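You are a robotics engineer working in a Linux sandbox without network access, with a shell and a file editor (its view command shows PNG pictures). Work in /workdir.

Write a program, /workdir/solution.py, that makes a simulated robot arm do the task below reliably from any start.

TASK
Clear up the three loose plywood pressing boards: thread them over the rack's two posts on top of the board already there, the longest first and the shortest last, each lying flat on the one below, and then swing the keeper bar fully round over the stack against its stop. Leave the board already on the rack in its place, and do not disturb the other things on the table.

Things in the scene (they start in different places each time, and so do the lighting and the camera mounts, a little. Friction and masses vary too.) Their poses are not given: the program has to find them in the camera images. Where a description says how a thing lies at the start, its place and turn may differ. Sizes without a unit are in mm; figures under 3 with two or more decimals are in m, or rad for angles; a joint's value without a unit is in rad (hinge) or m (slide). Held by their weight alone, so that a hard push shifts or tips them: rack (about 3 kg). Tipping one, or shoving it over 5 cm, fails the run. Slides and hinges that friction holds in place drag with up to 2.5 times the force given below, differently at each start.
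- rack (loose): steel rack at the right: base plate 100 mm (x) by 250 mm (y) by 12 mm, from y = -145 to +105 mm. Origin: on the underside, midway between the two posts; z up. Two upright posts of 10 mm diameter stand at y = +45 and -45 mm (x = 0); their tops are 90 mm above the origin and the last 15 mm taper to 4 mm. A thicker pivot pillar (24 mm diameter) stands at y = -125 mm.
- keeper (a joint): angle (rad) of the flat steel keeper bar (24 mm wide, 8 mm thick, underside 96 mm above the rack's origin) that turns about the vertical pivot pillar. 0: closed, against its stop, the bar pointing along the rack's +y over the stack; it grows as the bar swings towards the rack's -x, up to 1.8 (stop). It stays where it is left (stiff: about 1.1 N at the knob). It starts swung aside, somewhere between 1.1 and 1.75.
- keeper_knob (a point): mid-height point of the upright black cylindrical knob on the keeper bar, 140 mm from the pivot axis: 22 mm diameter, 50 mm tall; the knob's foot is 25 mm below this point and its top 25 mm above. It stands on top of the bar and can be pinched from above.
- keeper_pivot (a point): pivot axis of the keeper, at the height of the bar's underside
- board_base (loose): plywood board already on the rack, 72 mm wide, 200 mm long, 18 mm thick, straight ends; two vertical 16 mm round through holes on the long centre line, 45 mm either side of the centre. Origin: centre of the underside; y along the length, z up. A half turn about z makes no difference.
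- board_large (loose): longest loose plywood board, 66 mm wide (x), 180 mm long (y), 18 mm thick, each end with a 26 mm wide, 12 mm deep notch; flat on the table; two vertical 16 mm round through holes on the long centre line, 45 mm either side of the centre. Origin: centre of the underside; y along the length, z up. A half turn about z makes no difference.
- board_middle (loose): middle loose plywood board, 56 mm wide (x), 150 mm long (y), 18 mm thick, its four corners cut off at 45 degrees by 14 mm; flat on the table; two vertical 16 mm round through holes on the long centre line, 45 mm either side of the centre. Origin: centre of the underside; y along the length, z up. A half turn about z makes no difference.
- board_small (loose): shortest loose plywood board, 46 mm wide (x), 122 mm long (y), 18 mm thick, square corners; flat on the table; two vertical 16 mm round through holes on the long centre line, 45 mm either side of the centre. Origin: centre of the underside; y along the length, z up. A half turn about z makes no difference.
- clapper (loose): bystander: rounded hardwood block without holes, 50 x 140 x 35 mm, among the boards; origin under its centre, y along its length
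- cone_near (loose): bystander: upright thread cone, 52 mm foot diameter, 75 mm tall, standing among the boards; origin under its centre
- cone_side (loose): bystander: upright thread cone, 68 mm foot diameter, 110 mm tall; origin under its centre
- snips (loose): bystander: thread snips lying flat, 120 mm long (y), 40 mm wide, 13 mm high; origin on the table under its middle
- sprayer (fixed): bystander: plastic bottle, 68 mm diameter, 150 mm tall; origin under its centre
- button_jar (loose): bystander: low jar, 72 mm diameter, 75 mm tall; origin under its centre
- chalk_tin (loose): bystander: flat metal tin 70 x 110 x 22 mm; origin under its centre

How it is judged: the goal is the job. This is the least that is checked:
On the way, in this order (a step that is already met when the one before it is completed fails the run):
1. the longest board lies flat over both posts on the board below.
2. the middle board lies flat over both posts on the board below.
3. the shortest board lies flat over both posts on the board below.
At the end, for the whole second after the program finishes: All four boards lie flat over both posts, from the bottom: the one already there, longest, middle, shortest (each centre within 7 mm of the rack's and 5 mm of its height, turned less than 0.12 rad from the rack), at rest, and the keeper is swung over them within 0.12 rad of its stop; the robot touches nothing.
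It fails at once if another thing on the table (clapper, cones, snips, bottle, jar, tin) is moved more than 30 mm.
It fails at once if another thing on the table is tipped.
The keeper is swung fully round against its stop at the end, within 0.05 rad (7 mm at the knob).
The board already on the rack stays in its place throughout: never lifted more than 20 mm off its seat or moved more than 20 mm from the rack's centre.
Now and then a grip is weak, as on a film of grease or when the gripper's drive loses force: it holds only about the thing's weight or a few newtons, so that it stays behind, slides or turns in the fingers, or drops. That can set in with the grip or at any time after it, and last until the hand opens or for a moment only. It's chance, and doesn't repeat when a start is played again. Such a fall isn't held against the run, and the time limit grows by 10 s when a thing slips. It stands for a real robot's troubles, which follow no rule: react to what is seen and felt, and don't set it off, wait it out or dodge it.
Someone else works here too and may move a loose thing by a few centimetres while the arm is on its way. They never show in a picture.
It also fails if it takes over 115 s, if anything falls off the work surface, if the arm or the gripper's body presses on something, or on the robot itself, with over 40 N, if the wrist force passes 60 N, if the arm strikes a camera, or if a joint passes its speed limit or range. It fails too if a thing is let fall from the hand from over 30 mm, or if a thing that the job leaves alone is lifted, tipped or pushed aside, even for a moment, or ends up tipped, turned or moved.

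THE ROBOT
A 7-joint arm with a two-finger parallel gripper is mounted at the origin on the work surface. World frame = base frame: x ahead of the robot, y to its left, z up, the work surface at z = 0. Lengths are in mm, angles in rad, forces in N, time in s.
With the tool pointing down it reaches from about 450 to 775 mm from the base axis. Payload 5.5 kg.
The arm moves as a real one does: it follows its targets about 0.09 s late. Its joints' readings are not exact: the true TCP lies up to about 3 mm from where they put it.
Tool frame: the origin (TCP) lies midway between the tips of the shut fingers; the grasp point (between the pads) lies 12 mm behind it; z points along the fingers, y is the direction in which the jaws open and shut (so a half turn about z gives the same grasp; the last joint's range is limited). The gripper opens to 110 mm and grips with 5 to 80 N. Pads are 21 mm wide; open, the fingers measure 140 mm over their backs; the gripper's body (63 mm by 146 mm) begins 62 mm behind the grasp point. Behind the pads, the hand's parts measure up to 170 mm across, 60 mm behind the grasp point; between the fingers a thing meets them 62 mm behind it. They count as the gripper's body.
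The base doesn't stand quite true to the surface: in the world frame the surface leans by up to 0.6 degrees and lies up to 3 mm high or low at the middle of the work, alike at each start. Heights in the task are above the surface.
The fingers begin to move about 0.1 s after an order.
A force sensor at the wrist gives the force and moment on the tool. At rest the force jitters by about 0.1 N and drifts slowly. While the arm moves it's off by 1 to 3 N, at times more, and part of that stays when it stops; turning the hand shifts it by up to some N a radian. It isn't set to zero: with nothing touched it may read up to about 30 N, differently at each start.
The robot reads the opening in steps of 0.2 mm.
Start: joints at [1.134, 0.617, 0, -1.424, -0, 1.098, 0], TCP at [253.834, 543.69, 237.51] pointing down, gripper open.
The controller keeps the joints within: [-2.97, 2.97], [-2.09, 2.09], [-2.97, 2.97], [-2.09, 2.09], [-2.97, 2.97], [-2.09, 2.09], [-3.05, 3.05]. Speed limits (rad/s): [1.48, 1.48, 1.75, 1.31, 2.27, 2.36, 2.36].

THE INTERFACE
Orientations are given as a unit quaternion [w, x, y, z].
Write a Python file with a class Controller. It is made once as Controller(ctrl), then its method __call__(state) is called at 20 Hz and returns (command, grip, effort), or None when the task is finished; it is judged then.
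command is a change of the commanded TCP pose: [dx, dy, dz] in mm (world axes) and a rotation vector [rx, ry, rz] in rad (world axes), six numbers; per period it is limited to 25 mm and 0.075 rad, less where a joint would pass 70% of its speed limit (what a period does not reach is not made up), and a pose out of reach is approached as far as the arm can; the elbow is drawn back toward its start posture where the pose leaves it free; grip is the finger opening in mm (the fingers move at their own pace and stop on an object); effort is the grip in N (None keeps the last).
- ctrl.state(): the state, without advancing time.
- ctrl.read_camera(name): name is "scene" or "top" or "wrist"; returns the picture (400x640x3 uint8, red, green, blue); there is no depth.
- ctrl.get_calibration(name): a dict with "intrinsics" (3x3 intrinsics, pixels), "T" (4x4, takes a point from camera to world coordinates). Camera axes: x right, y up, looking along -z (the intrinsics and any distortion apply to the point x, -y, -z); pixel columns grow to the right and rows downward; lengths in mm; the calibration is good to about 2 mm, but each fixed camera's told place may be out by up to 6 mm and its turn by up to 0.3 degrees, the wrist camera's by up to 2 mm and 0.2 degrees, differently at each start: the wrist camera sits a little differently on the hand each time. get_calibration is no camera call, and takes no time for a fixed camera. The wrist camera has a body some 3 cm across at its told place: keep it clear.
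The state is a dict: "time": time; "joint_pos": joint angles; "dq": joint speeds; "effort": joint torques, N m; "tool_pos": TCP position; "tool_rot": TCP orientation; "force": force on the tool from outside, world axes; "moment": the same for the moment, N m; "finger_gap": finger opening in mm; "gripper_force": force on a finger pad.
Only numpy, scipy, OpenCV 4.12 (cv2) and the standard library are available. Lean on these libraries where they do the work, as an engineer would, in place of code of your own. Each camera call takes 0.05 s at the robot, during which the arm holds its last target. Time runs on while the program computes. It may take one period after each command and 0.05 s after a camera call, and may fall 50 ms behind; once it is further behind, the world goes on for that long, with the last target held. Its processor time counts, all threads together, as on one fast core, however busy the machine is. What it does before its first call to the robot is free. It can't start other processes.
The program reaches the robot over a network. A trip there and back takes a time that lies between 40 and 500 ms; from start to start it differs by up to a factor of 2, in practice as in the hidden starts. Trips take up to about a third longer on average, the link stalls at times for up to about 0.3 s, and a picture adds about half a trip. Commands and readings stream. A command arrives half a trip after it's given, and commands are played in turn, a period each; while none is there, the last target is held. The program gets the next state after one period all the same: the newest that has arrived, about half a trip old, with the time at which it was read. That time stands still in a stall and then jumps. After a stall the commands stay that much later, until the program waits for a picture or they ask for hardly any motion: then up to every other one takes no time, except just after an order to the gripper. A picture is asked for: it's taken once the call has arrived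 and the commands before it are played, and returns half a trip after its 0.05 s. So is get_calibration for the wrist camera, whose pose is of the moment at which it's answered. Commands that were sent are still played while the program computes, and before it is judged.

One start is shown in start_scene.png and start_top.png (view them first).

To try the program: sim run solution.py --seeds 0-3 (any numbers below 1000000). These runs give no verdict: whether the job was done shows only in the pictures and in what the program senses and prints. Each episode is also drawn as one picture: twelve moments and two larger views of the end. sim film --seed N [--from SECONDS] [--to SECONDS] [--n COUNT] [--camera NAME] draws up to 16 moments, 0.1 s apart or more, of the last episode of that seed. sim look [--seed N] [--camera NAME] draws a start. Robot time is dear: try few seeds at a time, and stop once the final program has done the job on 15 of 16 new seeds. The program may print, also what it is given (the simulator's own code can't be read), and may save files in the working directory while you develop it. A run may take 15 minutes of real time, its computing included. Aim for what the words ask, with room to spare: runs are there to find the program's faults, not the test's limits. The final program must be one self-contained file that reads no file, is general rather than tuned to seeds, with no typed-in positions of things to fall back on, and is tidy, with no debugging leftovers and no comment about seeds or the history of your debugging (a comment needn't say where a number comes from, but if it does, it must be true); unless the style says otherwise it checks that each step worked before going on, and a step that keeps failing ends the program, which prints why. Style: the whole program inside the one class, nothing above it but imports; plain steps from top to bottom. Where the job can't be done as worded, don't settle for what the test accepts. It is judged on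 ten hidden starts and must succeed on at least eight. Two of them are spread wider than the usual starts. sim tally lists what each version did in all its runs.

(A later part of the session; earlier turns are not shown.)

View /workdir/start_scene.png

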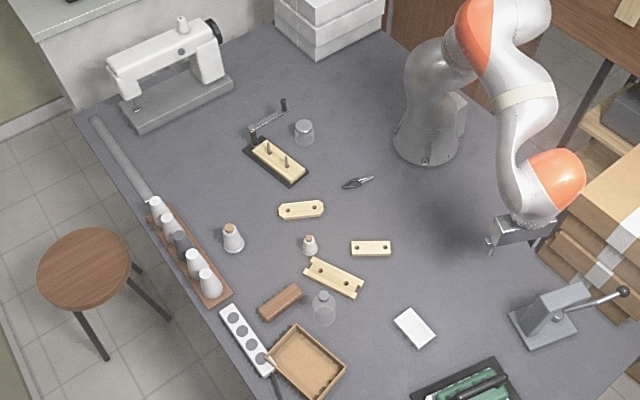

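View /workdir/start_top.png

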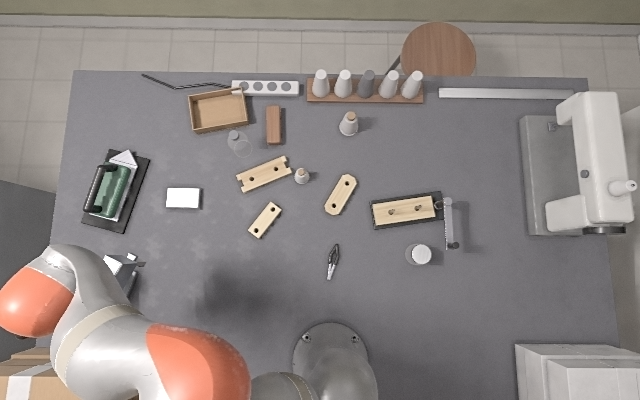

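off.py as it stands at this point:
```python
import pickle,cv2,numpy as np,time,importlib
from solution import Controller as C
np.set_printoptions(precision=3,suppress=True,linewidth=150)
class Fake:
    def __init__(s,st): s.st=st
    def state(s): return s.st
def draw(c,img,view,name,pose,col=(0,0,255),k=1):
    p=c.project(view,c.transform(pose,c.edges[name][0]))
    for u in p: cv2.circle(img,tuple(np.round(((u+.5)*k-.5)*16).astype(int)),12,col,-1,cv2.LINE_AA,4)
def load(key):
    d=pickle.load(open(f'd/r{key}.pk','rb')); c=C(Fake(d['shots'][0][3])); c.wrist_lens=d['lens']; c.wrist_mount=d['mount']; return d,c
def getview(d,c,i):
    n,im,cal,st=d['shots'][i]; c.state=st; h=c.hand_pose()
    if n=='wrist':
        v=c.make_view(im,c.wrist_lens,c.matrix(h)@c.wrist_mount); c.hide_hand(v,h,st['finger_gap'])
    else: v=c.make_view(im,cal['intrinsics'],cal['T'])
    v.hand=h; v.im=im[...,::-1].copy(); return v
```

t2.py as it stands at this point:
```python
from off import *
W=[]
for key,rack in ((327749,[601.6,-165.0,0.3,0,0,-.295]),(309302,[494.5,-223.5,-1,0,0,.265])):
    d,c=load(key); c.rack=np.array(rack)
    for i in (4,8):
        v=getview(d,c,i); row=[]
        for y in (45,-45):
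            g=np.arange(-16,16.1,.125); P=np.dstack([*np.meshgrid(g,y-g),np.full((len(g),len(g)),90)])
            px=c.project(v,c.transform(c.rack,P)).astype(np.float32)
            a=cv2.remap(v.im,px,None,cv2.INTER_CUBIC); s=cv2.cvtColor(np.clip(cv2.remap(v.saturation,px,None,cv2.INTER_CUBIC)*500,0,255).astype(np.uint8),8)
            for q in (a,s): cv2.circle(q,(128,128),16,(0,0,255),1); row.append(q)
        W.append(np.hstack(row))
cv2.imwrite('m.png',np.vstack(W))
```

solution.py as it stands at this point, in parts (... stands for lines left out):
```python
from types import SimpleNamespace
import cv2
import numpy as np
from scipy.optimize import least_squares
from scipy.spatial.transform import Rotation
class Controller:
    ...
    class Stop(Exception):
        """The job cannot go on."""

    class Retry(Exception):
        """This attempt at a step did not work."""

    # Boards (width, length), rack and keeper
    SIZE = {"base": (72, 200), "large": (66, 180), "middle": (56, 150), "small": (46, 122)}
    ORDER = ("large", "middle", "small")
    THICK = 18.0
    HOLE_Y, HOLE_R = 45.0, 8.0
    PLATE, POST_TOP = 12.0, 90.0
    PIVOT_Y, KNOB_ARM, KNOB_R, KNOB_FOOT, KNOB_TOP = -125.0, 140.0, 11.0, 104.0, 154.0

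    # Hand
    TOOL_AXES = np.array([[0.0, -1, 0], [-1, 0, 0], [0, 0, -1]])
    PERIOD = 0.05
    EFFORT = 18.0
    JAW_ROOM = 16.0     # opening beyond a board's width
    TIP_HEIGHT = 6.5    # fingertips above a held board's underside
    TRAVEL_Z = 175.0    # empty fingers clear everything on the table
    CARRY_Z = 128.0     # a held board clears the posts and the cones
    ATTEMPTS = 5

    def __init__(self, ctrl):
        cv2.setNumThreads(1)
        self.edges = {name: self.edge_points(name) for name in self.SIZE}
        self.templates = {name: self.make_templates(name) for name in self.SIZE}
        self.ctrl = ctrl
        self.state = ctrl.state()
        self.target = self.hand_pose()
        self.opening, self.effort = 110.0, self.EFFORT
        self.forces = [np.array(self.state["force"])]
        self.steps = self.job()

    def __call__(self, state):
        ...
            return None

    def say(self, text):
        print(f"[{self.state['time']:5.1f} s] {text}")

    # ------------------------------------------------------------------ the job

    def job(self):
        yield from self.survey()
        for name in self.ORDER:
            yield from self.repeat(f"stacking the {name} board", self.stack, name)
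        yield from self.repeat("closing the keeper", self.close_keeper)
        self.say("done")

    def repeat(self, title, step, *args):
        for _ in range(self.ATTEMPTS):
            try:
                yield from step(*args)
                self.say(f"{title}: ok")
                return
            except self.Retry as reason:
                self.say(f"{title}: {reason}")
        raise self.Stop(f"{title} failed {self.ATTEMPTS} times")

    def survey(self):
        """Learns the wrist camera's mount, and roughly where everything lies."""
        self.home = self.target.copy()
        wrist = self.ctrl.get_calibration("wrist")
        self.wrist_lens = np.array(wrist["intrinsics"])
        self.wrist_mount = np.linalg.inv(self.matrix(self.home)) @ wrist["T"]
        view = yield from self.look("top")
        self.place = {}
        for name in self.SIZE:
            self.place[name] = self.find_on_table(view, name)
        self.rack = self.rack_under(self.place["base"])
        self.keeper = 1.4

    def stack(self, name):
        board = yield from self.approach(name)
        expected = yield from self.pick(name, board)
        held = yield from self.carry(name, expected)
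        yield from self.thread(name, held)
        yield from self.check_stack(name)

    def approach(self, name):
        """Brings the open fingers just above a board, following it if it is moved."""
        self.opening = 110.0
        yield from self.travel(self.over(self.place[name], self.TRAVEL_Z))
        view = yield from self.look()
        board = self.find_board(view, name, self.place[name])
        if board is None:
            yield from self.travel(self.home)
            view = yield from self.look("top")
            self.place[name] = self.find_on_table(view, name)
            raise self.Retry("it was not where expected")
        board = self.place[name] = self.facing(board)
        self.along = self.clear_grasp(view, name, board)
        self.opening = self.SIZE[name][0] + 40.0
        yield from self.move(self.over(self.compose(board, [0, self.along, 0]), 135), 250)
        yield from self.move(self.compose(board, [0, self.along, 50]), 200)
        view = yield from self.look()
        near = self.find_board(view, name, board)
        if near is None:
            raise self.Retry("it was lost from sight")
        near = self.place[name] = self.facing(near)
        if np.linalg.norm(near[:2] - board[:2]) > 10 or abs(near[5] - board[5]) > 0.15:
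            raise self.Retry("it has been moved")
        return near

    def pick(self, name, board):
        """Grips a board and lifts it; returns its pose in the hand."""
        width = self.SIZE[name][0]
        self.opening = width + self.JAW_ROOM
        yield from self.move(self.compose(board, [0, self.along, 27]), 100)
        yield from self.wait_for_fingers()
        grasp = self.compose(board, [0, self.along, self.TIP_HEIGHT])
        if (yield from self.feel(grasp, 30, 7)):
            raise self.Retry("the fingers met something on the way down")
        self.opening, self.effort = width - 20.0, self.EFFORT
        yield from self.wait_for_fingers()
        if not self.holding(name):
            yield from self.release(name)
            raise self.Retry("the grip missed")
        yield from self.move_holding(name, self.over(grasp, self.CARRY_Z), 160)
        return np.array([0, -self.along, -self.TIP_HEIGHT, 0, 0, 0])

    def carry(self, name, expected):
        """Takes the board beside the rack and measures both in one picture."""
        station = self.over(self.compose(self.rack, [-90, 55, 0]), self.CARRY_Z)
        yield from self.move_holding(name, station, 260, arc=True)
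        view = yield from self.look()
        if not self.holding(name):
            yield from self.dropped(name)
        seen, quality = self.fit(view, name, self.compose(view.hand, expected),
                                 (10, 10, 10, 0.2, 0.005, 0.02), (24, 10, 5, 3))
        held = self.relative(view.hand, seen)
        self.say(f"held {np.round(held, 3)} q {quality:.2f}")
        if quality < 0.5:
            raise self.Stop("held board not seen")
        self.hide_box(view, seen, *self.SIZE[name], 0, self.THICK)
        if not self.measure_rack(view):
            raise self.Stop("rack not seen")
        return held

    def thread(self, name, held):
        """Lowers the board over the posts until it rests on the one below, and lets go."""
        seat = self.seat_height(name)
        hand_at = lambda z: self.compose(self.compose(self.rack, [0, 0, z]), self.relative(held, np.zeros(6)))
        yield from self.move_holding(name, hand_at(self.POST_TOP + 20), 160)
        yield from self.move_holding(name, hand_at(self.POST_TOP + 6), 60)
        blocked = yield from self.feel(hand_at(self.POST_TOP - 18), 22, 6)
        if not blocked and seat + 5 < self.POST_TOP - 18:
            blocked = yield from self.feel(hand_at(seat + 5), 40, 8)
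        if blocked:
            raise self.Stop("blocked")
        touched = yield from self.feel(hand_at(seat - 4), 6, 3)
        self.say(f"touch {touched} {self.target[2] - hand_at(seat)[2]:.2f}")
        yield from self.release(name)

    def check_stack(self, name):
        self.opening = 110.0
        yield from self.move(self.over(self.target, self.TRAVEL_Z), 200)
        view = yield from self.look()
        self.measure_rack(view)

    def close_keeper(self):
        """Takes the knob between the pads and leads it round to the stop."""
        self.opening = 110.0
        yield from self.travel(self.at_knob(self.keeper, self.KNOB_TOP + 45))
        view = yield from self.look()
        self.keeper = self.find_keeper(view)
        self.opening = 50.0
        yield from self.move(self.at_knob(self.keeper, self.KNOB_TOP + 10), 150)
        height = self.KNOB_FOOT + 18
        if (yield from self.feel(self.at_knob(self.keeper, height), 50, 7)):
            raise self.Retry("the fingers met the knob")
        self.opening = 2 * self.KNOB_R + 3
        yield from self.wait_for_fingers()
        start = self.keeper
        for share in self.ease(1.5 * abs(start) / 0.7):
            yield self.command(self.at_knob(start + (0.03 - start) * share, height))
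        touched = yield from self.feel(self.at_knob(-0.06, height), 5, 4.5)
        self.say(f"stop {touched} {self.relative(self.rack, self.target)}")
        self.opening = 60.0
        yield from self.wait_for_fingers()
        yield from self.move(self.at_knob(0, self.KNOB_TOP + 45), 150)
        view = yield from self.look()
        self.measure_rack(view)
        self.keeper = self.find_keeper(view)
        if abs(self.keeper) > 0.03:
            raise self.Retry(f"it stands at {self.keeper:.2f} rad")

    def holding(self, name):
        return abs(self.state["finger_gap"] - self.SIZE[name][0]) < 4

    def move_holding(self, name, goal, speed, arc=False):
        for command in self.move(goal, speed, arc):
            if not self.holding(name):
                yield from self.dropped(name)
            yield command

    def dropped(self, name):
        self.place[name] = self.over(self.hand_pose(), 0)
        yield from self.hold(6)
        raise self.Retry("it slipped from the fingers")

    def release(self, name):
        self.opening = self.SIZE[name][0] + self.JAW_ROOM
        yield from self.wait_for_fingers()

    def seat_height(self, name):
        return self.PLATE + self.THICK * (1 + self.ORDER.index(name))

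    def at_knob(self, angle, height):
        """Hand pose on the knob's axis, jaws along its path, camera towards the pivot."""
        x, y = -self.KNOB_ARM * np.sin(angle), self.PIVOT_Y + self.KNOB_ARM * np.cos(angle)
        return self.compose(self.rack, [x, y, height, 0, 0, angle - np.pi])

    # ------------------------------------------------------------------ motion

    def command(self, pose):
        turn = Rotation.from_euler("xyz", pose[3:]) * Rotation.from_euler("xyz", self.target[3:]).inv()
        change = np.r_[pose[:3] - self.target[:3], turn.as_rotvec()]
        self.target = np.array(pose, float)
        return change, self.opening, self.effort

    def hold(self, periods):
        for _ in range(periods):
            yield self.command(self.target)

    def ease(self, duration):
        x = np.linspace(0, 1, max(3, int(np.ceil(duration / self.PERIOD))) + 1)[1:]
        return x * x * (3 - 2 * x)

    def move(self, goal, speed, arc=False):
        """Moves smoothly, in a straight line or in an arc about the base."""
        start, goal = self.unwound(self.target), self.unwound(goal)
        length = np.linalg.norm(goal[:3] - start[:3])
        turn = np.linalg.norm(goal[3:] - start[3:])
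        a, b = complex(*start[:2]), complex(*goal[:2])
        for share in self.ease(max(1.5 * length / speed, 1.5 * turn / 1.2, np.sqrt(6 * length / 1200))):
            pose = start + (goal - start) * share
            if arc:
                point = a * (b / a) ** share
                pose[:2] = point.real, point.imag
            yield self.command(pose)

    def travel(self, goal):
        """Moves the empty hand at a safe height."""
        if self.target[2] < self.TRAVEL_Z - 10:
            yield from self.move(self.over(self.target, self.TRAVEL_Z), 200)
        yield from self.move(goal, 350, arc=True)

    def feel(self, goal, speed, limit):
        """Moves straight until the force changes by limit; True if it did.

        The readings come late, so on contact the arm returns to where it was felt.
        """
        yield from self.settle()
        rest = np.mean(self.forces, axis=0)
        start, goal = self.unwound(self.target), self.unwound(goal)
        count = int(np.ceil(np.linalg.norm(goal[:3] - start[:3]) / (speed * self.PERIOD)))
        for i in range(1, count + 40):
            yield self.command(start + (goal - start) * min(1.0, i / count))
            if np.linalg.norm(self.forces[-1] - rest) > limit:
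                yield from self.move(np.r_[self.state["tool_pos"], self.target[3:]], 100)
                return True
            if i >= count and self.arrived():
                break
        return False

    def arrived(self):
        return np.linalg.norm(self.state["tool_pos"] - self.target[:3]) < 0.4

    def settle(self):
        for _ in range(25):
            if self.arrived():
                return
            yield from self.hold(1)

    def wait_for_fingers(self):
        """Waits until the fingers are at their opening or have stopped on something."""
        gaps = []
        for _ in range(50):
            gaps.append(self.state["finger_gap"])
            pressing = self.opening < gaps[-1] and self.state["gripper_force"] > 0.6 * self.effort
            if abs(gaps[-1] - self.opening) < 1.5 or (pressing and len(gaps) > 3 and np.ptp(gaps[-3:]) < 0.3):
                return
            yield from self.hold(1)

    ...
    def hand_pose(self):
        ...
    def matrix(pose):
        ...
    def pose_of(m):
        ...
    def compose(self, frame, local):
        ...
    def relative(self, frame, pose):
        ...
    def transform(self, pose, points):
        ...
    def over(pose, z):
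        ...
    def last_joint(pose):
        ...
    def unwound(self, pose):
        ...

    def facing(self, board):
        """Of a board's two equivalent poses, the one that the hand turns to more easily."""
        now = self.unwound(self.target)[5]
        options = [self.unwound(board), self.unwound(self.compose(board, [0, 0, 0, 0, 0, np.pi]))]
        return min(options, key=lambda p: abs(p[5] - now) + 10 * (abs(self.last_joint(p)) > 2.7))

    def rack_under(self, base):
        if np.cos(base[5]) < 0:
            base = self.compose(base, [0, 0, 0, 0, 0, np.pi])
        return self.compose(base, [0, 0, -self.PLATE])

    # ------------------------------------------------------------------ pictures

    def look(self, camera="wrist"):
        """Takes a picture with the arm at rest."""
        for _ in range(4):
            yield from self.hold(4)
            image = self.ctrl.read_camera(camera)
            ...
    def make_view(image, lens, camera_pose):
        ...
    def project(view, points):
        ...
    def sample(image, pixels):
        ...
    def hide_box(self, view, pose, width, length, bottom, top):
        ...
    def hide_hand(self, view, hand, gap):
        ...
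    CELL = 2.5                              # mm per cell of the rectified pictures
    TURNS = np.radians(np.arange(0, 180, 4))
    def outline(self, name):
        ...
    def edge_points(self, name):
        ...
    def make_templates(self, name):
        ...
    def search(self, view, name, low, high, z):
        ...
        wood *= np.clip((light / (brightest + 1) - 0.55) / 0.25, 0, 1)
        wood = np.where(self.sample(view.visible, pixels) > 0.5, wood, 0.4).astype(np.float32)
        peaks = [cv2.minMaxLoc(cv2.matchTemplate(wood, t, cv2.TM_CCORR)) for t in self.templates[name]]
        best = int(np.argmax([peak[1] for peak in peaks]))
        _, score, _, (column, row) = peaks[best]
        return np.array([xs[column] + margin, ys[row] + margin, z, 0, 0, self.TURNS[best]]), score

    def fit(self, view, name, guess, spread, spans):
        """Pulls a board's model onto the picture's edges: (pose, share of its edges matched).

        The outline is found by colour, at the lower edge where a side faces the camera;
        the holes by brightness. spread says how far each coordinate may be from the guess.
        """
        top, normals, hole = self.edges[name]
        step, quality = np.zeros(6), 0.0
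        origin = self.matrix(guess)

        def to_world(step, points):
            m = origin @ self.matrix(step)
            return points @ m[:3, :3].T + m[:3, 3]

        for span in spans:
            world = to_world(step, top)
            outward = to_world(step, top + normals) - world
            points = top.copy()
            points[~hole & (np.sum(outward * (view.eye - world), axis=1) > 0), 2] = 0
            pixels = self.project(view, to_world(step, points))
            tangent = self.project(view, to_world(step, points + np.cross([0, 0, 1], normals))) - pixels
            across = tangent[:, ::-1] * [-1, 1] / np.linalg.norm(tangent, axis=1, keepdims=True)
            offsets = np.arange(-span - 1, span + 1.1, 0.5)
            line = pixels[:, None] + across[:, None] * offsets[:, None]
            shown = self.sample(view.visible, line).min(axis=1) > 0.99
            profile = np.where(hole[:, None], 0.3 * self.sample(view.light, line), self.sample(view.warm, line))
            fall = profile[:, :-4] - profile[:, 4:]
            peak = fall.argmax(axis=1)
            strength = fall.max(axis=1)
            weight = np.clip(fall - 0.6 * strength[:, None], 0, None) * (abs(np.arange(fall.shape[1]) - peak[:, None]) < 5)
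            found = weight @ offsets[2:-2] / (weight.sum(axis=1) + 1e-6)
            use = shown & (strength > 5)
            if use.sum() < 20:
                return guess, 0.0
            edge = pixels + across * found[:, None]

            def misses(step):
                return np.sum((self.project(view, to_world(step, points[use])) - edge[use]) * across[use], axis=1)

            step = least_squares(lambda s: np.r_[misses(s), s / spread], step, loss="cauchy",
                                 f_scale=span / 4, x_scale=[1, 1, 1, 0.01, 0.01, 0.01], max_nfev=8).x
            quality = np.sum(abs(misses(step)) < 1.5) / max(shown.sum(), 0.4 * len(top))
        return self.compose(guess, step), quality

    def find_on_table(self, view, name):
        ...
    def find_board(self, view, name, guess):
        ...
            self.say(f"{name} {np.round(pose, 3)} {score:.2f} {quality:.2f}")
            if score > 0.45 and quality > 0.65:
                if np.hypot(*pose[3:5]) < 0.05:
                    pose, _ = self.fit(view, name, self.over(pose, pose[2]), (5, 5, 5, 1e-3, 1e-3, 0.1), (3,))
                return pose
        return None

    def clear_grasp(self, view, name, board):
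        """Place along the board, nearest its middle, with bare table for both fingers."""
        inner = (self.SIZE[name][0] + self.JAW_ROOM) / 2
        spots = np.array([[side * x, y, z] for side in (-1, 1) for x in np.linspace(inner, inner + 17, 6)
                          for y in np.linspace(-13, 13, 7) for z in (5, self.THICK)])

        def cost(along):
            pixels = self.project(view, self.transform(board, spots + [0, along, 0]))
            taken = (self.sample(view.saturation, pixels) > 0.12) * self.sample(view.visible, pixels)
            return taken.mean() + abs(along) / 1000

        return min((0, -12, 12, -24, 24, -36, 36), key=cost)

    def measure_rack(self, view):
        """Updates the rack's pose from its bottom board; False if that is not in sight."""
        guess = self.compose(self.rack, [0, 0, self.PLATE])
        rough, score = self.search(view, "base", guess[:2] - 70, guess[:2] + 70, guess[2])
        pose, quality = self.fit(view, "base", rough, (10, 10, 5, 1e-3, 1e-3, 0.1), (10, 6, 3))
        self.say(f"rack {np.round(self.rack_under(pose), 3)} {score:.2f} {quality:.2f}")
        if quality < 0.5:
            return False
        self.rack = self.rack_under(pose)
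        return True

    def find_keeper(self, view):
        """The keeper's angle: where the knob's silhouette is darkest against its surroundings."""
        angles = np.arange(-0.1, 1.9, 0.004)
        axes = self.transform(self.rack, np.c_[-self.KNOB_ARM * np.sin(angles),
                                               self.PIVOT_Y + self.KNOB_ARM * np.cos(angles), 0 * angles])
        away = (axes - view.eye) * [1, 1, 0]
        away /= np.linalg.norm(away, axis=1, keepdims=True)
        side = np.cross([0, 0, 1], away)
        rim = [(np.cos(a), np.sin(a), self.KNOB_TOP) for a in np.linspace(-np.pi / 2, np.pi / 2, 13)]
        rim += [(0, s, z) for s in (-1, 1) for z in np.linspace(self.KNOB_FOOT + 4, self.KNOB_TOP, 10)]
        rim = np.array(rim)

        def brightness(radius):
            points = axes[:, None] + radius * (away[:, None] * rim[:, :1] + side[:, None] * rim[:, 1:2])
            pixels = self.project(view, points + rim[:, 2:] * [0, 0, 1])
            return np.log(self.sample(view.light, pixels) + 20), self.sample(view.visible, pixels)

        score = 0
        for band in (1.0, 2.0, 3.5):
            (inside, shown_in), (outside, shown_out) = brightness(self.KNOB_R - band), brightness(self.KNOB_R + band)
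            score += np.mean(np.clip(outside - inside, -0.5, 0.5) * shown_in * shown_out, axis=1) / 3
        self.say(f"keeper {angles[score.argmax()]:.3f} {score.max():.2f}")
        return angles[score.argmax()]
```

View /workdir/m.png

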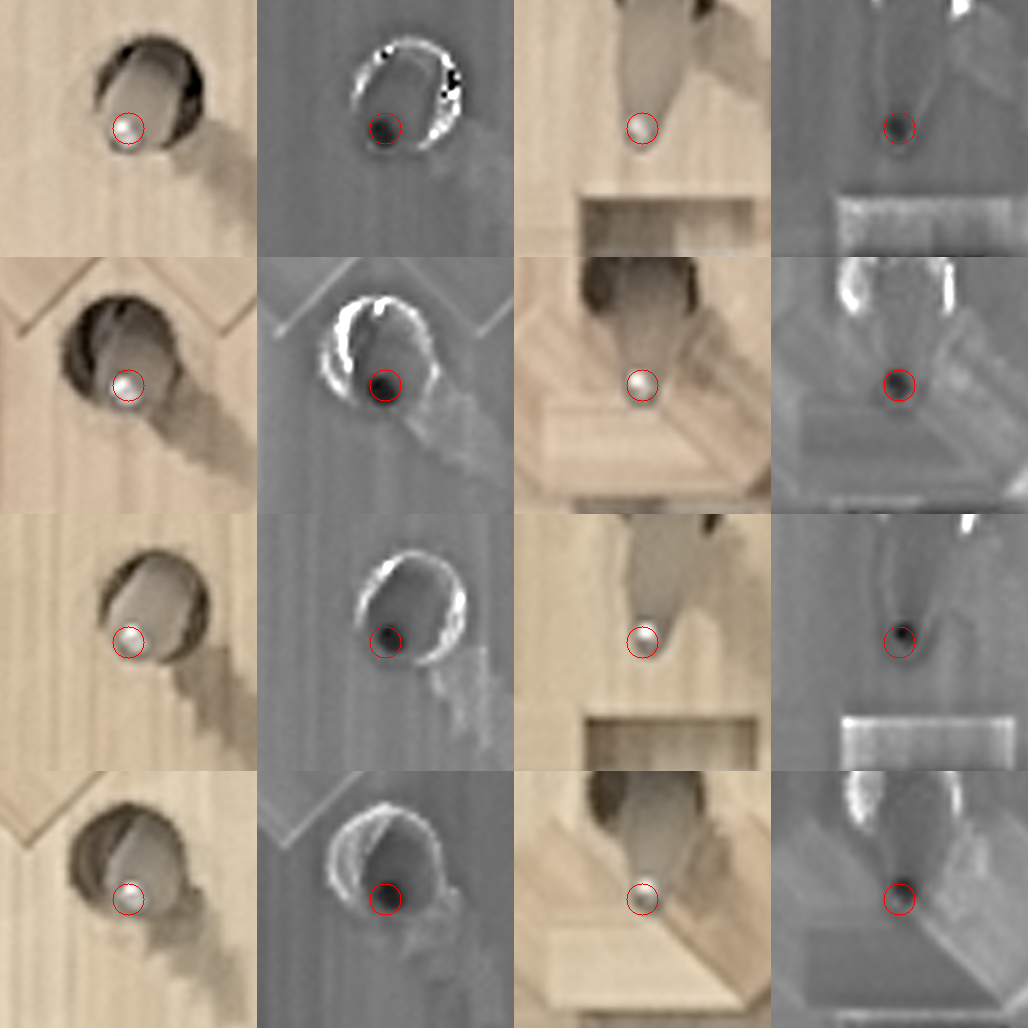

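```bash
cd /workdir; for s in $(seq 32 79); do f=$(sim look --seed $s --camera top | awk '{print $2}'); mv $f looks/top_$s.png; done
cat > t3.py <<'E'
from off import *
shots,log=pickle.load(open('d/probe.pk','rb'))
c=C(Fake(shots[0][3])); cal=shots[0][2]
def back(v,px,z):
    H=np.c_[v.projection[:,:2],v.projection[:,2]*z+v.projection[:,3]]; p=np.linalg.solve(H,[*px,1]); return p[:2]/p[2]
rows=[];mins=[]
for s in range(80):
    im=cv2.imread(f'looks/top_{s}.png'); v=c.make_view(im[...,::-1],cal['intrinsics'],cal['T'])
    n,lab,st,ce=cv2.connectedComponentsWithStats((v.saturation>.15).astype(np.uint8))
    P={k:c.search(v,k,(250,-500),(790,600),12*(k=='base')) for k in c.SIZE}; mins.append(min(p[1] for p in P.values()))
    for i in range(1,n):
        if 12<st[i,4]<110 and max(st[i,2:4])<15 and 100<ce[i][1]<290 and 180<ce[i][0]<450:
            z=110 if back(v,ce[i],110)[0]>690 else 75; p=back(v,ce[i],z)
            for k in c.ORDER:
                r=c.relative(P[k][0],[*p,0]); d=np.hypot(max(abs(r[0])-73,0),max(abs(r[1])-31.5,0))
                rows.append((z,round(d),s,k,abs(r[:2]).round(),p.round()))
for z in (110,75):
    for r in sorted([r for r in rows if r[0]==z],key=lambda r:r[1])[:10]: print(r)
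print(np.sort(mins)[:8])
E
python3 t3.py
```

```text
(110, 29, 21, 'small', array([102.,   1.]), array([783.,  25.]))
(110, 36, 24, 'middle', array([109.,  35.]), array([796., -88.]))
(110, 40, 41, 'large', array([113.,   8.]), array([715.,  62.]))
(110, 42, 45, 'large', array([105.,  58.]), array([803., -50.]))
(110, 51, 10, 'middle', array([120.,  52.]), array([782., -27.]))
(110, 51, 54, 'middle', array([109.,  68.]), array([764., -12.]))
(110, 53, 56, 'small', array([100.,  78.]), array([810., -54.]))
(110, 60, 12, 'middle', array([130.,  50.]), array([749., -43.]))
(110, 62, 35, 'middle', array([121.,  70.]), array([746., -61.]))
(110, 62, 39, 'small', array([135.,  24.]), array([803., -30.]))
(75, 6, 9, 'small', array([79., 21.]), array([526., 184.]))
(75, 11, 70, 'small', array([84., 21.]), array([549., 202.]))
(75, 13, 7, 'large', array([86., 25.]), array([589., 290.]))
(75, 13, 57, 'small', array([81., 43.]), array([602.,  31.]))
(75, 14, 75, 'small', array([86., 35.]), array([546., 157.]))
(75, 15, 11, 'middle', array([87., 37.]), array([540., 123.]))
(75, 20, 8, 'small', array([87., 46.]), array([477., 242.]))
(75, 20, 14, 'large', array([93.,  5.]), array([583., 200.]))
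(75, 20, 47, 'small', array([93.,  1.]), array([503., 139.]))
(75, 21, 1, 'middle', array([94., 11.]), array([500., 296.]))
[0.525 0.529 0.567 0.578 0.616 0.618 0.62  0.63 ]
```

```bash
cd /workdir; cat > edit.py <<'E'
s=open('solution.py').read()
def between(a,b,new):
    global s
    i=s.index(a); j=s.index(b,i) if b else len(s); s=s[:i]+new+s[j:]
def rep(a,b):
    global s
    assert s.count(a)==1,(a,s.count(a)); s=s.replace(a,b)
rep('''    ORDER = ("large", "middle", "small")
''','''    STACK = ("base", "large", "middle", "small")
''')
rep('''    EFFORT = 18.0
''','''    FIRM, LIGHT = 20.0, 8.0     # grips for carrying, and for yielding on contact
''')
rep("TIP_HEIGHT = 6.5 ","TIP_HEIGHT = 7.0 ")
rep("110.0, self.EFFORT\n        self.forces","110.0, self.FIRM\n        self.forces")
between("    def job(self):","    # ------------------------------------------------------------------ motion",'''    def job(self):
        yield from self.repeat("finding the boards", self.find_boards)
        yield from self.repeat("measuring the rack", self.measure_rack)
        for name in self.STACK[1:]:
            yield from self.repeat(f"stacking the {name} board", self.stack, name)
            self.stacked.append(name)
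        yield from self.repeat("closing the keeper", self.close_keeper)

    def repeat(self, title, step, *args):
        for _ in range(self.ATTEMPTS):
            try:
                yield from step(*args)
                self.say(f"{title}: done")
                return
            except self.Retry as reason:
                self.say(f"{title}: {reason}")
        raise self.Stop(f"{title} failed {self.ATTEMPTS} times")

    def find_boards(self):
        """Learns the wrist camera's mount, and roughly where the boards and the rack lie."""
        wrist = self.ctrl.get_calibration("wrist")
        self.wrist_lens = np.array(wrist["intrinsics"])
        self.wrist_mount = np.linalg.inv(self.matrix(self.home)) @ wrist["T"]
        view = yield from self.look("top")
        self.place = {name: self.find_on_table(view, name) for name in self.STACK}
        base = self.place.pop("base")
        self.rack = np.array([base[0], base[1], 0, 0, 0, np.arctan(np.tan(base[5]))])
        self.rack_wood = self.compose(self.rack, [0, 0, self.PLATE])

    def measure_rack(self):
        """Measures the rack from above: its height from the bottom board, its place from the posts."""
        yield from self.travel(self.over(self.rack, self.TRAVEL_Z))
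        view = yield from self.look()
        wood = self.find_stack(view, self.stacked, free_height=True)
        if wood is None:
            raise self.Retry("the bottom board is not in sight")
        self.rack_wood, self.rack = wood, self.compose(wood, [0, 0, -self.PLATE])
        self.centre_on_posts(view)

    def stack(self, name):
        fell_on_rack = np.linalg.norm(self.place[name][:2] - self.rack[:2]) < 80
        if fell_on_rack and (yield from self.seated(name)):
            return
        board, along = yield from self.approach(name)
        yield from self.pick(name, board, along)
        for _ in range(3):
            held = yield from self.line_up(name, along)
            if held is None:
                break
            if (yield from self.thread(name, held)):
                if not (yield from self.seated(name)):
                    raise self.Retry("it does not lie flat on the stack")
                return
            self.say(f"the {name} board caught on a post")
        yield from self.put_back(name, board, along)
        raise self.Retry("put down for a fresh grip")

    def approach(self, name):
        """Brings the open fingers just above a board: (its pose, where along it to grip)."""
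        self.opening = 110.0
        yield from self.travel(self.over(self.facing(self.place[name]), self.TRAVEL_Z))
        view = yield from self.look()
        board = self.find_board(view, name, self.place[name])
        if board is None:
            yield from self.travel(self.home)
            view = yield from self.look("top")
            self.place[name] = self.find_on_table(view, name)
            raise self.Retry("it was not where expected")
        self.place[name] = board
        along = self.clear_grip(view, name, board)
        self.opening = self.SIZE[name][0] + self.JAW_ROOM
        yield from self.move(self.compose(board, [0, along, max(135 - board[2], 60)]), 250)
        yield from self.move(self.compose(board, [0, along, 42]), 200)
        view = yield from self.look()
        near = self.find_board(view, name, board)
        if near is None:
            raise self.Retry("it was lost from sight")
        self.place[name] = near
        if np.linalg.norm(near[:2] - board[:2]) > 8 or abs(near[5] - board[5]) > 0.12:
            raise self.Retry("it has been moved")
        return near, along

    def pick(self, name, board, along):
        yield from self.move(self.compose(board, [0, along, self.THICK + 5]), 100)
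        grip = self.compose(board, [0, along, self.TIP_HEIGHT])
        if (yield from self.feel(grip, lambda left: 5 if left > 8.5 else 25, 5)) is not None:
            raise self.Retry("the fingers met something on the way down")
        self.opening, self.effort = self.SIZE[name][0] - 12.0, self.FIRM
        yield from self.wait_for_fingers()
        if not self.holding(name):
            yield from self.release(name)
            raise self.Retry("the grip missed")
        yield from self.carry(name, self.over(grip, max(self.CARRY_Z, grip[2] + 70)), 180)

    def line_up(self, name, along):
        """Stops beside the rack to see it and the held board in one picture.

        Returns the board's pose in the hand, or None if it has slipped too far to be threaded.
        """
        width, length = self.SIZE[name]
        gripped = np.array([0, -along, -self.TIP_HEIGHT, 0, 0, 0])
        for _ in range(3):
            station = self.compose(self.rack, [-65 - width / 2, length / 2 - 10 + along, 0])
            yield from self.carry(name, self.over(station, self.CARRY_Z), 260, arc=True)
            view = yield from self.look()
            yield from self.check_grip(name)
            seen = self.find_held(view, name, gripped)
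            if seen is None:
                return None
            self.hide_box(view, seen, width, length, 0, self.THICK)
            shift = self.follow_rack(view, self.stacked)
            if shift is not None and shift < 12:
                return self.relative(view.hand, seen)
        return None

    def thread(self, name, held):
        """Lowers the board over the posts and lets go on the stack; False if it caught on the way."""
        seat = self.PLATE + self.THICK * len(self.stacked)
        rest = self.compose(self.compose(self.rack, [0, 0, seat]), self.relative(held, np.zeros(6)))
        up = np.array([0, 0, 1, 0, 0, 0])
        yield from self.carry(name, rest + up * (self.POST_TOP + 16 - seat), 200)
        yield from self.carry(name, rest + up * (self.POST_TOP + 5 - seat), 80)
        for _ in range(4):
            push = yield from self.lower(name, rest)
            height = self.target[2] - rest[2]
            self.say(f"touch {push} {height:.2f}")
            if height < 4:
                yield from self.release(name)
                self.place[name] = self.rack
                return True
            sideways = np.linalg.norm(push[:2])
            if seat + height > self.POST_TOP - 3 or sideways < 0.6 * push[2]:
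                break
            rest[:2] += 1.2 * push[:2] / sideways
            yield from self.carry(name, rest + up * (height + 1), 30)
        self.effort = self.FIRM
        yield from self.carry(name, np.r_[self.target[:2], self.CARRY_Z, self.target[3:]], 80)
        return False

    def put_back(self, name, board, along):
        rest = self.compose(board, [0, along, self.TIP_HEIGHT])
        yield from self.carry(name, self.over(rest, max(self.CARRY_Z, rest[2] + 70)), 260, arc=True)
        for _ in range(3):
            yield from self.lower(name, rest, limit=9, top_speed=70)
            if self.target[2] - rest[2] < 12:
                break
        yield from self.release(name)

    def seated(self, name):
        """Looks from above: does the board lie flat on the stack, both posts through it?"""
        self.opening = 110.0
        yield from self.travel(self.over(self.rack, self.TRAVEL_Z))
        view = yield from self.look()
        boards = self.stacked + [name]
        self.follow_rack(view, boards)
        return self.holes_at(view, self.PLATE + self.THICK * len(boards))

    def close_keeper(self):
        """Takes the knob loosely between the pads and leads it round until the stop is felt."""
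        self.opening, self.effort = 110.0, self.FIRM
        above, height = self.KNOB_TOP + 45, self.KNOB_FOOT + 20
        yield from self.move(self.over(self.target, max(self.target[2], self.TRAVEL_Z + 10)), 200)
        yield from self.travel(self.at_knob(self.keeper, above))
        yield from self.measure_keeper()
        self.opening = 60.0
        yield from self.move(self.at_knob(self.keeper, self.KNOB_TOP + 10), 150)
        if (yield from self.feel(self.at_knob(self.keeper, height), lambda left: 50, 7)) is not None:
            raise self.Retry("the fingers met the knob's top")
        self.opening = 2 * self.KNOB_R + 3
        yield from self.wait_for_fingers()
        for share in self.ease(1.5 * abs(self.keeper) / 0.7):
            yield self.command(self.at_knob(self.keeper + (0.015 - self.keeper) * share, height))
        push = yield from self.feel(self.at_knob(-0.05, height), lambda left: 2.5, 4)
        self.say(f"stop {push} {self.relative(self.rack, self.target)}")
        self.opening = 60.0
        yield from self.wait_for_fingers()
        yield from self.move(self.at_knob(0, above), 150)
        self.opening = 110.0
        yield from self.measure_keeper()
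        if abs(self.keeper) > 0.03:
            raise self.Retry(f"it stands at {self.keeper:.2f} rad")

    def measure_keeper(self):
        view = yield from self.look()
        self.follow_rack(view, self.stacked)
        angle = self.find_keeper(view)
        if angle is None:
            raise self.Retry("the knob is not in sight")
        self.keeper = angle

    def at_knob(self, angle, height):
        """Hand pose on the knob's axis, jaws along its path, camera towards the pivot."""
        x, y = -self.KNOB_ARM * np.sin(angle), self.PIVOT_Y + self.KNOB_ARM * np.cos(angle)
        return self.compose(self.rack, [x, y, height, 0, 0, angle - np.pi])

    # ------------------------------------------------------------------ holding a board

    def holding(self, name):
        return abs(self.state["finger_gap"] - self.SIZE[name][0]) < 2.5

    def check_grip(self, name):
        if not self.holding(name):
            self.place[name] = self.hand_pose()
            yield from self.move(np.r_[self.target[:2], self.target[2] + 10, self.target[3:]], 100)
            raise self.Retry("it slipped from the fingers")

    def watching_grip(self, name, motion):
        """Plays a motion, and breaks it off if the board is lost."""
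        while True:
            yield from self.check_grip(name)
            try:
                yield next(motion)
            except StopIteration as end:
                return end.value

    def carry(self, name, goal, speed, arc=False):
        yield from self.watching_grip(name, self.move(goal, speed, arc))

    def lower(self, name, rest, limit=4.5, top_speed=35):
        """Lowers the lightly held board to a little beyond its resting place, until it is stopped.

        It slows down early: should the board slip out, the fingers must not run onto its top.
        """
        self.effort = self.LIGHT
        beyond = 4
        speed = lambda left: np.clip((left - beyond - 9) / 0.55, 6, top_speed)
        return (yield from self.watching_grip(name, self.feel(rest - [0, 0, beyond, 0, 0, 0], speed, limit)))

    def release(self, name):
        self.opening, self.effort = self.SIZE[name][0] + self.JAW_ROOM, self.FIRM
        yield from self.wait_for_fingers()

''')
rep('''        self.target = self.hand_pose()
        self.opening''','''        self.home = self.target = self.hand_pose()
        self.stacked = ["base"]
        self.keeper = np.mean(self.KEEPER_OPEN)
        self.opening''')
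rep('''104.0, 154.0
''','''104.0, 154.0
    KEEPER_OPEN = (1.1, 1.75)
''')
between("    def travel(self","    def wait_for_fingers",'''    def travel(self, goal):
        """Moves the empty hand at a safe height."""
        if self.target[2] < self.TRAVEL_Z - 10:
            yield from self.move(np.r_[self.target[:2], self.TRAVEL_Z, self.target[3:]], 250)
        yield from self.move(goal, 350, arc=True)

    def feel(self, goal, speed, limit):
        """Moves straight at speed(distance left) until the force changes by limit.

        Returns that change, or None if the way was free. The readings come late,
        so after a contact the arm goes back to where it was first felt.
        """
        for _ in range(20):
            if self.arrived():
                break
            yield from self.hold(1)
        rest = np.mean(self.forces, axis=0)
        start, goal = self.unwound(self.target), self.unwound(goal)
        left = length = np.linalg.norm(goal[:3] - start[:3]) + 1e-6
        waited = 0
        while waited < 20 and not (left == 0 and self.arrived()):
            waited += left == 0
            left = max(0.0, left - speed(left) * self.PERIOD)
            yield self.command(goal + (start - goal) * left / length)
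            push = self.forces[-1] - rest
            if np.linalg.norm(push) > limit:
                yield self.command(np.r_[self.state["tool_pos"], self.target[3:]])
                return push
        return None

    def arrived(self):
        return np.linalg.norm(self.state["tool_pos"] - self.target[:3]) < 0.5

''')
between("    def rack_under","    # ------------------------------------------------------------------ pictures","")
between("    def fit(self","    def clear_grasp",'''    def silhouette(self, view, boards, pose):
        """The edges that a pile of boards shows: (points, normals, which are hole rims).

        These are its outline, at the lower edge where a side faces the camera, and the top holes.
        """
        eye = self.relative(pose, view.eye)[:3]
        parts, covers = [], []
        for level, name in enumerate(boards):
            points, normals, hole = self.edges[name]
            facing = ~hole & (np.sum(normals * (eye - points), axis=1) > 0)
            points = points + np.outer(level - facing, [0, 0, self.THICK])
            parts.append((points, normals, hole))
            corners = [[*corner, self.THICK * z] for corner in self.outline(name) for z in (level, level + 1)]
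            hull = cv2.convexHull(self.project(view, self.transform(pose, np.array(corners))).astype(np.int32))
            covers.append(cv2.fillConvexPoly(np.zeros_like(view.light), hull, 1))
        shown = []
        for level, (points, normals, hole) in enumerate(parts):
            pixels = self.project(view, self.transform(pose, points + 0.3 * normals))
            covered = sum(self.sample(cover, pixels) for cover in covers[:level] + covers[level + 1:])
            keep = np.where(hole, level == len(boards) - 1, covered < 0.5)
            shown.append((points[keep], normals[keep], hole[keep]))
        return [np.concatenate(column) for column in zip(*shown)]

    def fit(self, view, boards, guess, spread, spans):
        """Pulls a pile of boards onto the picture's edges: (pose, share of its edges matched).

        The outline is found by colour and the holes by brightness, within each span
        (pixels) in turn. spread says how far each coordinate may be from the guess.
        """
        step, origin = np.zeros(6), self.matrix(guess)

        def to_pixels(step, points):
            m = origin @ self.matrix(step)
            return self.project(view, points @ m[:3, :3].T + m[:3, 3])

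        for span in spans:
            points, normals, hole = self.silhouette(view, boards, self.compose(guess, step))
            pixels = to_pixels(step, points)
            tangent = to_pixels(step, points + np.cross([0, 0, 1], normals)) - pixels
            across = tangent[:, ::-1] * [-1, 1] / np.linalg.norm(tangent, axis=1, keepdims=True)
            offsets = np.arange(-span - 1, span + 1.1, 0.5)
            line = pixels[:, None] + across[:, None] * offsets[:, None]
            shown = self.sample(view.visible, line).min(axis=1) > 0.99
            profile = np.where(hole[:, None], 0.3 * self.sample(view.light, line), self.sample(view.warm, line))
            fall = profile[:, :-4] - profile[:, 4:]
            strength = fall.max(axis=1)
            near_peak = abs(np.arange(fall.shape[1]) - fall.argmax(axis=1)[:, None]) < 5
            weight = np.clip(fall - 0.6 * strength[:, None], 0, None) * near_peak
            edge = pixels + across * (weight @ offsets[2:-2] / (weight.sum(axis=1) + 1e-6))[:, None]
            use = shown & (strength > 5)
            if use.sum() < 20:
                return guess, 0.0

            def misses(step):
                return np.sum((to_pixels(step, points[use]) - edge[use]) * across[use], axis=1)

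            step = least_squares(lambda s: np.r_[misses(s), s / spread], step, f_scale=span / 4,
                                 loss="soft_l1" if span > 5 else "cauchy",
                                 x_scale=[1, 1, 1, 0.01, 0.01, 0.01], max_nfev=8).x
        return self.compose(guess, step), np.sum(abs(misses(step)) < 1.5) / max(shown.sum(), 0.3 * len(points))

    def find_on_table(self, view, name):
        """Rough pose of a board anywhere within the arm's reach."""
        pose, score = self.search(view, name, (250, -500), (790, 600), self.PLATE * (name == "base"))
        self.say(f"{name} {np.round(pose, 2)} {score:.2f}")
        if score < 0.35:
            raise self.Retry(f"the {name} board is not in sight")
        return pose

    def find_board(self, view, name, guess):
        """Exact pose of a loose board near the guess, flat or lying on something, or None."""
        for z in (0, 20, 45, self.POST_TOP):
            rough, score = self.search(view, name, guess[:2] - 110, guess[:2] + 110, z)
            pose, quality = self.fit(view, [name], rough, (10, 10, 15, 0.1, 0.05, 0.1), (10, 6, 3))
            self.say(f"{name} {np.round(pose, 3)} {score:.2f} {quality:.2f}")
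            if score > 0.4 and quality > 0.65:
                if abs(pose[3]) < 0.04 and abs(pose[4]) < 0.09:
                    pose, _ = self.fit(view, [name], self.over(pose, pose[2]), (5, 5, 5, 1e-4, 1e-4, 0.1), (3,))
                return self.facing(pose)
        return None

    def find_held(self, view, name, gripped):
        """Pose of the board in the fingers, or None if it is far from how it was gripped."""
        guess = self.compose(view.hand, gripped)
        pose, quality = self.fit(view, [name], guess, (10, 10, 10, 0.2, 1e-3, 0.01), (24, 10, 5, 3))
        slip = self.relative(guess, pose)
        if abs(slip[3]) < 0.04:
            pose, quality = self.fit(view, [name], self.compose(guess, slip[:3]), (5, 5, 5, 1e-4, 1e-4, 0.01), (5, 3))
        self.say(f"slip {np.round(slip, 3)} {np.round(self.relative(guess, pose), 3)} {quality:.2f}")
        return pose if quality > 0.6 and slip[2] > -4 and abs(slip[3]) < 0.15 else None

''')
rep("def clear_grasp","def clear_grip")
between("    def measure_rack(self, view)","    def find_keeper",'''    # ------------------------------------------------------------------ the rack in pictures

    def find_stack(self, view, boards, free_height=False):
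        """Pose of the boards on the rack, within some centimetres of where they were, or None."""
        points, normals, hole = self.silhouette(view, boards, self.rack_wood)
        points, normals = points[~hole][::2], normals[~hole][::2]
        wood = np.clip((view.saturation - 0.05) / 0.08, 0, 1)
        shifts = np.mgrid[-68:69:4, -68:69:4, 0:1].reshape(3, -1).T
        best, rough = -np.inf, None
        for turn in np.arange(-0.36, 0.37, 0.06):
            turned = self.compose(self.rack_wood, [0, 0, 0, 0, 0, turn])
            inside, outside = (self.project(view, shifts[:, None] + self.transform(turned, points + band * normals))
                               for band in (-4, 4))
            shown = self.sample(view.visible, inside) * self.sample(view.visible, outside)
            scores = np.sum(shown * (self.sample(wood, inside) - self.sample(wood, outside) - 0.3), axis=1)
            if scores.max() > best:
                best, rough = scores.max(), turned + np.r_[shifts[scores.argmax()], 0, 0, 0]
        spread = (10, 10, 5 if free_height else 0.01, 1e-4, 1e-4, 0.1)
        pose, quality = self.fit(view, boards, rough, spread, (9, 5, 3))
        self.say(f"stack {np.round(pose, 3)} {best:.1f} {quality:.2f}")
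        return pose if quality > 0.55 else None

    def follow_rack(self, view, boards):
        """Updates the rack's pose if it has been moved; returns by how far, or None if it is not seen."""
        wood = self.find_stack(view, boards)
        if wood is None:
            return None
        change = self.relative(self.rack_wood, wood)
        shift = np.linalg.norm(change[:2]) + self.HOLE_Y * abs(change[5])
        if shift > 4:
            self.say(f"the rack has been moved by {shift:.0f} mm")
            self.rack = self.compose(wood, self.relative(self.rack_wood, self.rack))
            self.rack_wood = wood
        return shift

    def centre_on_posts(self, view):
        """The bottom board has play on the posts; their tips show as grey dots against it."""
        grid = np.dstack([*np.meshgrid(*[np.arange(-10, 10.1, 0.25)] * 2), np.zeros((81, 81))])
        tips = []
        for y in (-self.HOLE_Y, self.HOLE_Y):
            points = grid + [0, y, self.POST_TOP]
            patch = self.sample(view.saturation, self.project(view, self.transform(self.rack, points)))
            patch = np.clip(patch / np.median(patch), 0, 1)
            dot = (cv2.GaussianBlur(patch, (0, 0), 14) - cv2.GaussianBlur(patch, (0, 0), 5))[22:-22, 22:-22]
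            _, contrast, _, (column, row) = cv2.minMaxLoc(dot)
            self.say(f"tip {points[row + 22, column + 22]} {contrast:.2f}")
            if contrast > 0.1:
                tips.append(points[row + 22, column + 22, :2])
        if len(tips) == 2 and abs(np.linalg.norm(tips[1] - tips[0]) - 2 * self.HOLE_Y) < 1.5:
            dx, dy = tips[1] - tips[0]
            self.rack = self.compose(self.rack, [*np.mean(tips, axis=0), 0, 0, 0, np.arctan2(-dx, dy)])

    def holes_at(self, view, height):
        """Whether the uppermost pair of holes round the posts lies at this height."""
        angles = np.linspace(-0.2, np.pi + 0.2, 14)
        radial = np.tile(np.c_[np.cos(angles), np.sin(angles), 0 * angles], (2, 1))
        centres = np.repeat([[0, -self.HOLE_Y, 0], [0, self.HOLE_Y, 0]], len(angles), axis=0)
        places = np.mgrid[-4:4.1, -4:4.1, 24:112:1.5].reshape(3, -1).T

        def brightness(radius):
            points = self.transform(self.rack, places[:, None] + centres + radius * radial)
            return np.log(self.sample(view.light, self.project(view, points)) + 10)

        rims = np.clip(brightness(self.HOLE_R + 1) - brightness(self.HOLE_R - 1), -0.4, 0.4)
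        scores = rims.reshape(len(places), 2, -1).mean(axis=2).mean(axis=1)
        self.say(f"holes {places[scores.argmax()]} {scores.max():.2f}")
        return scores.max() > 0.2 and abs(places[scores.argmax(), 2] - height) < 5

''')
rep("        return angles[score.argmax()]\n","        return angles[score.argmax()] if score.max() > 0.12 else None\n")
open('solution.py','w').write(s)
E
python3 edit.py; sed -i 's/^import pickle, time as _t/import pickle\nnp.set_printoptions(suppress=True, linewidth=200, precision=3)/' rec.txt
cat > t2.py <<'E'
from off import *
for key,rack in ((327749,[601.6,-165.0,0.3,0,0,-.295]),(309302,[494.5,-223.5,-1,0,0,.265])):
    d,c=load(key); 
    for i,n in ((3,1),(4,2),(7,2),(8,3),(11,3)):
        c.rack=np.array(rack); c.rack_wood=c.compose(c.rack,[25,-30,12,0,0,.1])
        v=getview(d,c,i); t=time.time()
        if i in (3,7,11):
            name=c.STACK[n]; seen=c.find_held(v,name,np.array([0,0,-6.5,0,0,0])); c.hide_box(v,seen,*c.SIZE[name],0,18)
        c.find_stack(v,list(c.STACK[:n]))
        if i in (4,8): c.centre_on_posts(v); c.holes_at(v,12+18*n)
        print('  ',round(time.time()-t,2))
E
python3 t2.py
```

```text
[ 11.3 s] slip [ 0.652  0.075 -0.681 -0.002  0.    -0.   ] [ 0.637  0.091 -0.764 -0.     0.    -0.001] 0.99
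[ 11.3 s] stack [ 601.408 -165.152   12.3     -0.       0.      -0.295] 20.3 0.96
   0.4
[ 19.1 s] stack [ 601.628 -165.034   12.3      0.       0.      -0.295] 27.1 0.94
[ 19.1 s] tip [ -0.25 -44.75  90.  ] 0.20
[ 19.1 s] tip [-0.25 44.5  90.  ] 0.29
[ 19.1 s] holes [ 0.   0.  49.5] 0.40
   0.25
[ 30.4 s] slip [ 0.79   0.131 -0.043 -0.013 -0.     0.004] [ 0.693  0.154 -0.435 -0.    -0.     0.001] 0.92
[ 30.4 s] stack [ 601.709 -165.308   12.3      0.      -0.      -0.297] 27.4 0.97
   0.33
[ 42.6 s] stack [ 601.76  -165.074   12.3     -0.      -0.      -0.293] 27.2 0.82
[ 42.6 s] tip [ -0.25 -45.    90.  ] 0.23
[ 42.6 s] tip [-0.5 44.5 90. ] 0.35
[ 42.6 s] holes [-2.  2. 66.] 0.40
   0.23
[ 54.4 s] slip [ 0.847  0.154  0.72  -0.022 -0.     0.004] [ 0.732  0.178 -0.097 -0.    -0.     0.001] 0.88
[ 54.4 s] stack [ 599.493 -164.687   12.3     -0.      -0.      -0.323] 25.9 0.67
   0.3
[ 11.6 s] slip [-1.202 -0.042  0.097 -0.004 -0.     0.   ] [-1.209  0.002 -0.14  -0.    -0.     0.   ] 0.93
[ 11.6 s] stack [ 495.063 -223.833   11.      -0.      -0.       0.264] 17.4 0.97
   0.35
[ 19.4 s] stack [ 494.539 -223.604   11.      -0.       0.       0.264] 16.0 0.94
[ 19.4 s] tip [  0.75 -44.    90.  ] 0.25
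[ 19.4 s] tip [ 0.75 45.75 90.  ] 0.29
[ 19.4 s] holes [-1. -2. 45.] 0.40
   0.23
[ 30.6 s] slip [-1.209  0.207  0.442 -0.01   0.     0.003] [-1.281  0.257  0.023 -0.     0.     0.001] 0.94
[ 30.6 s] stack [ 495.566 -223.847   11.       0.      -0.       0.263] 21.1 0.96
   0.37
[ 38.4 s] stack [ 494.8   -223.37    11.      -0.      -0.       0.268] 21.9 0.85
[ 38.4 s] tip [  0.75 -43.5   90.  ] 0.22
[ 38.4 s] tip [ 0.5  45.75 90.  ] 0.31
[ 38.4 s] holes [-2.  1. 66.] 0.40
   0.27
[ 47.3 s] slip [-1.222  0.242  0.245 -0.003 -0.     0.   ] [-1.231  0.279  0.069 -0.    -0.     0.   ] 0.96
[ 47.3 s] stack [ 493.634 -224.399   11.      -0.      -0.       0.242] 23.1 0.76
   0.29
```

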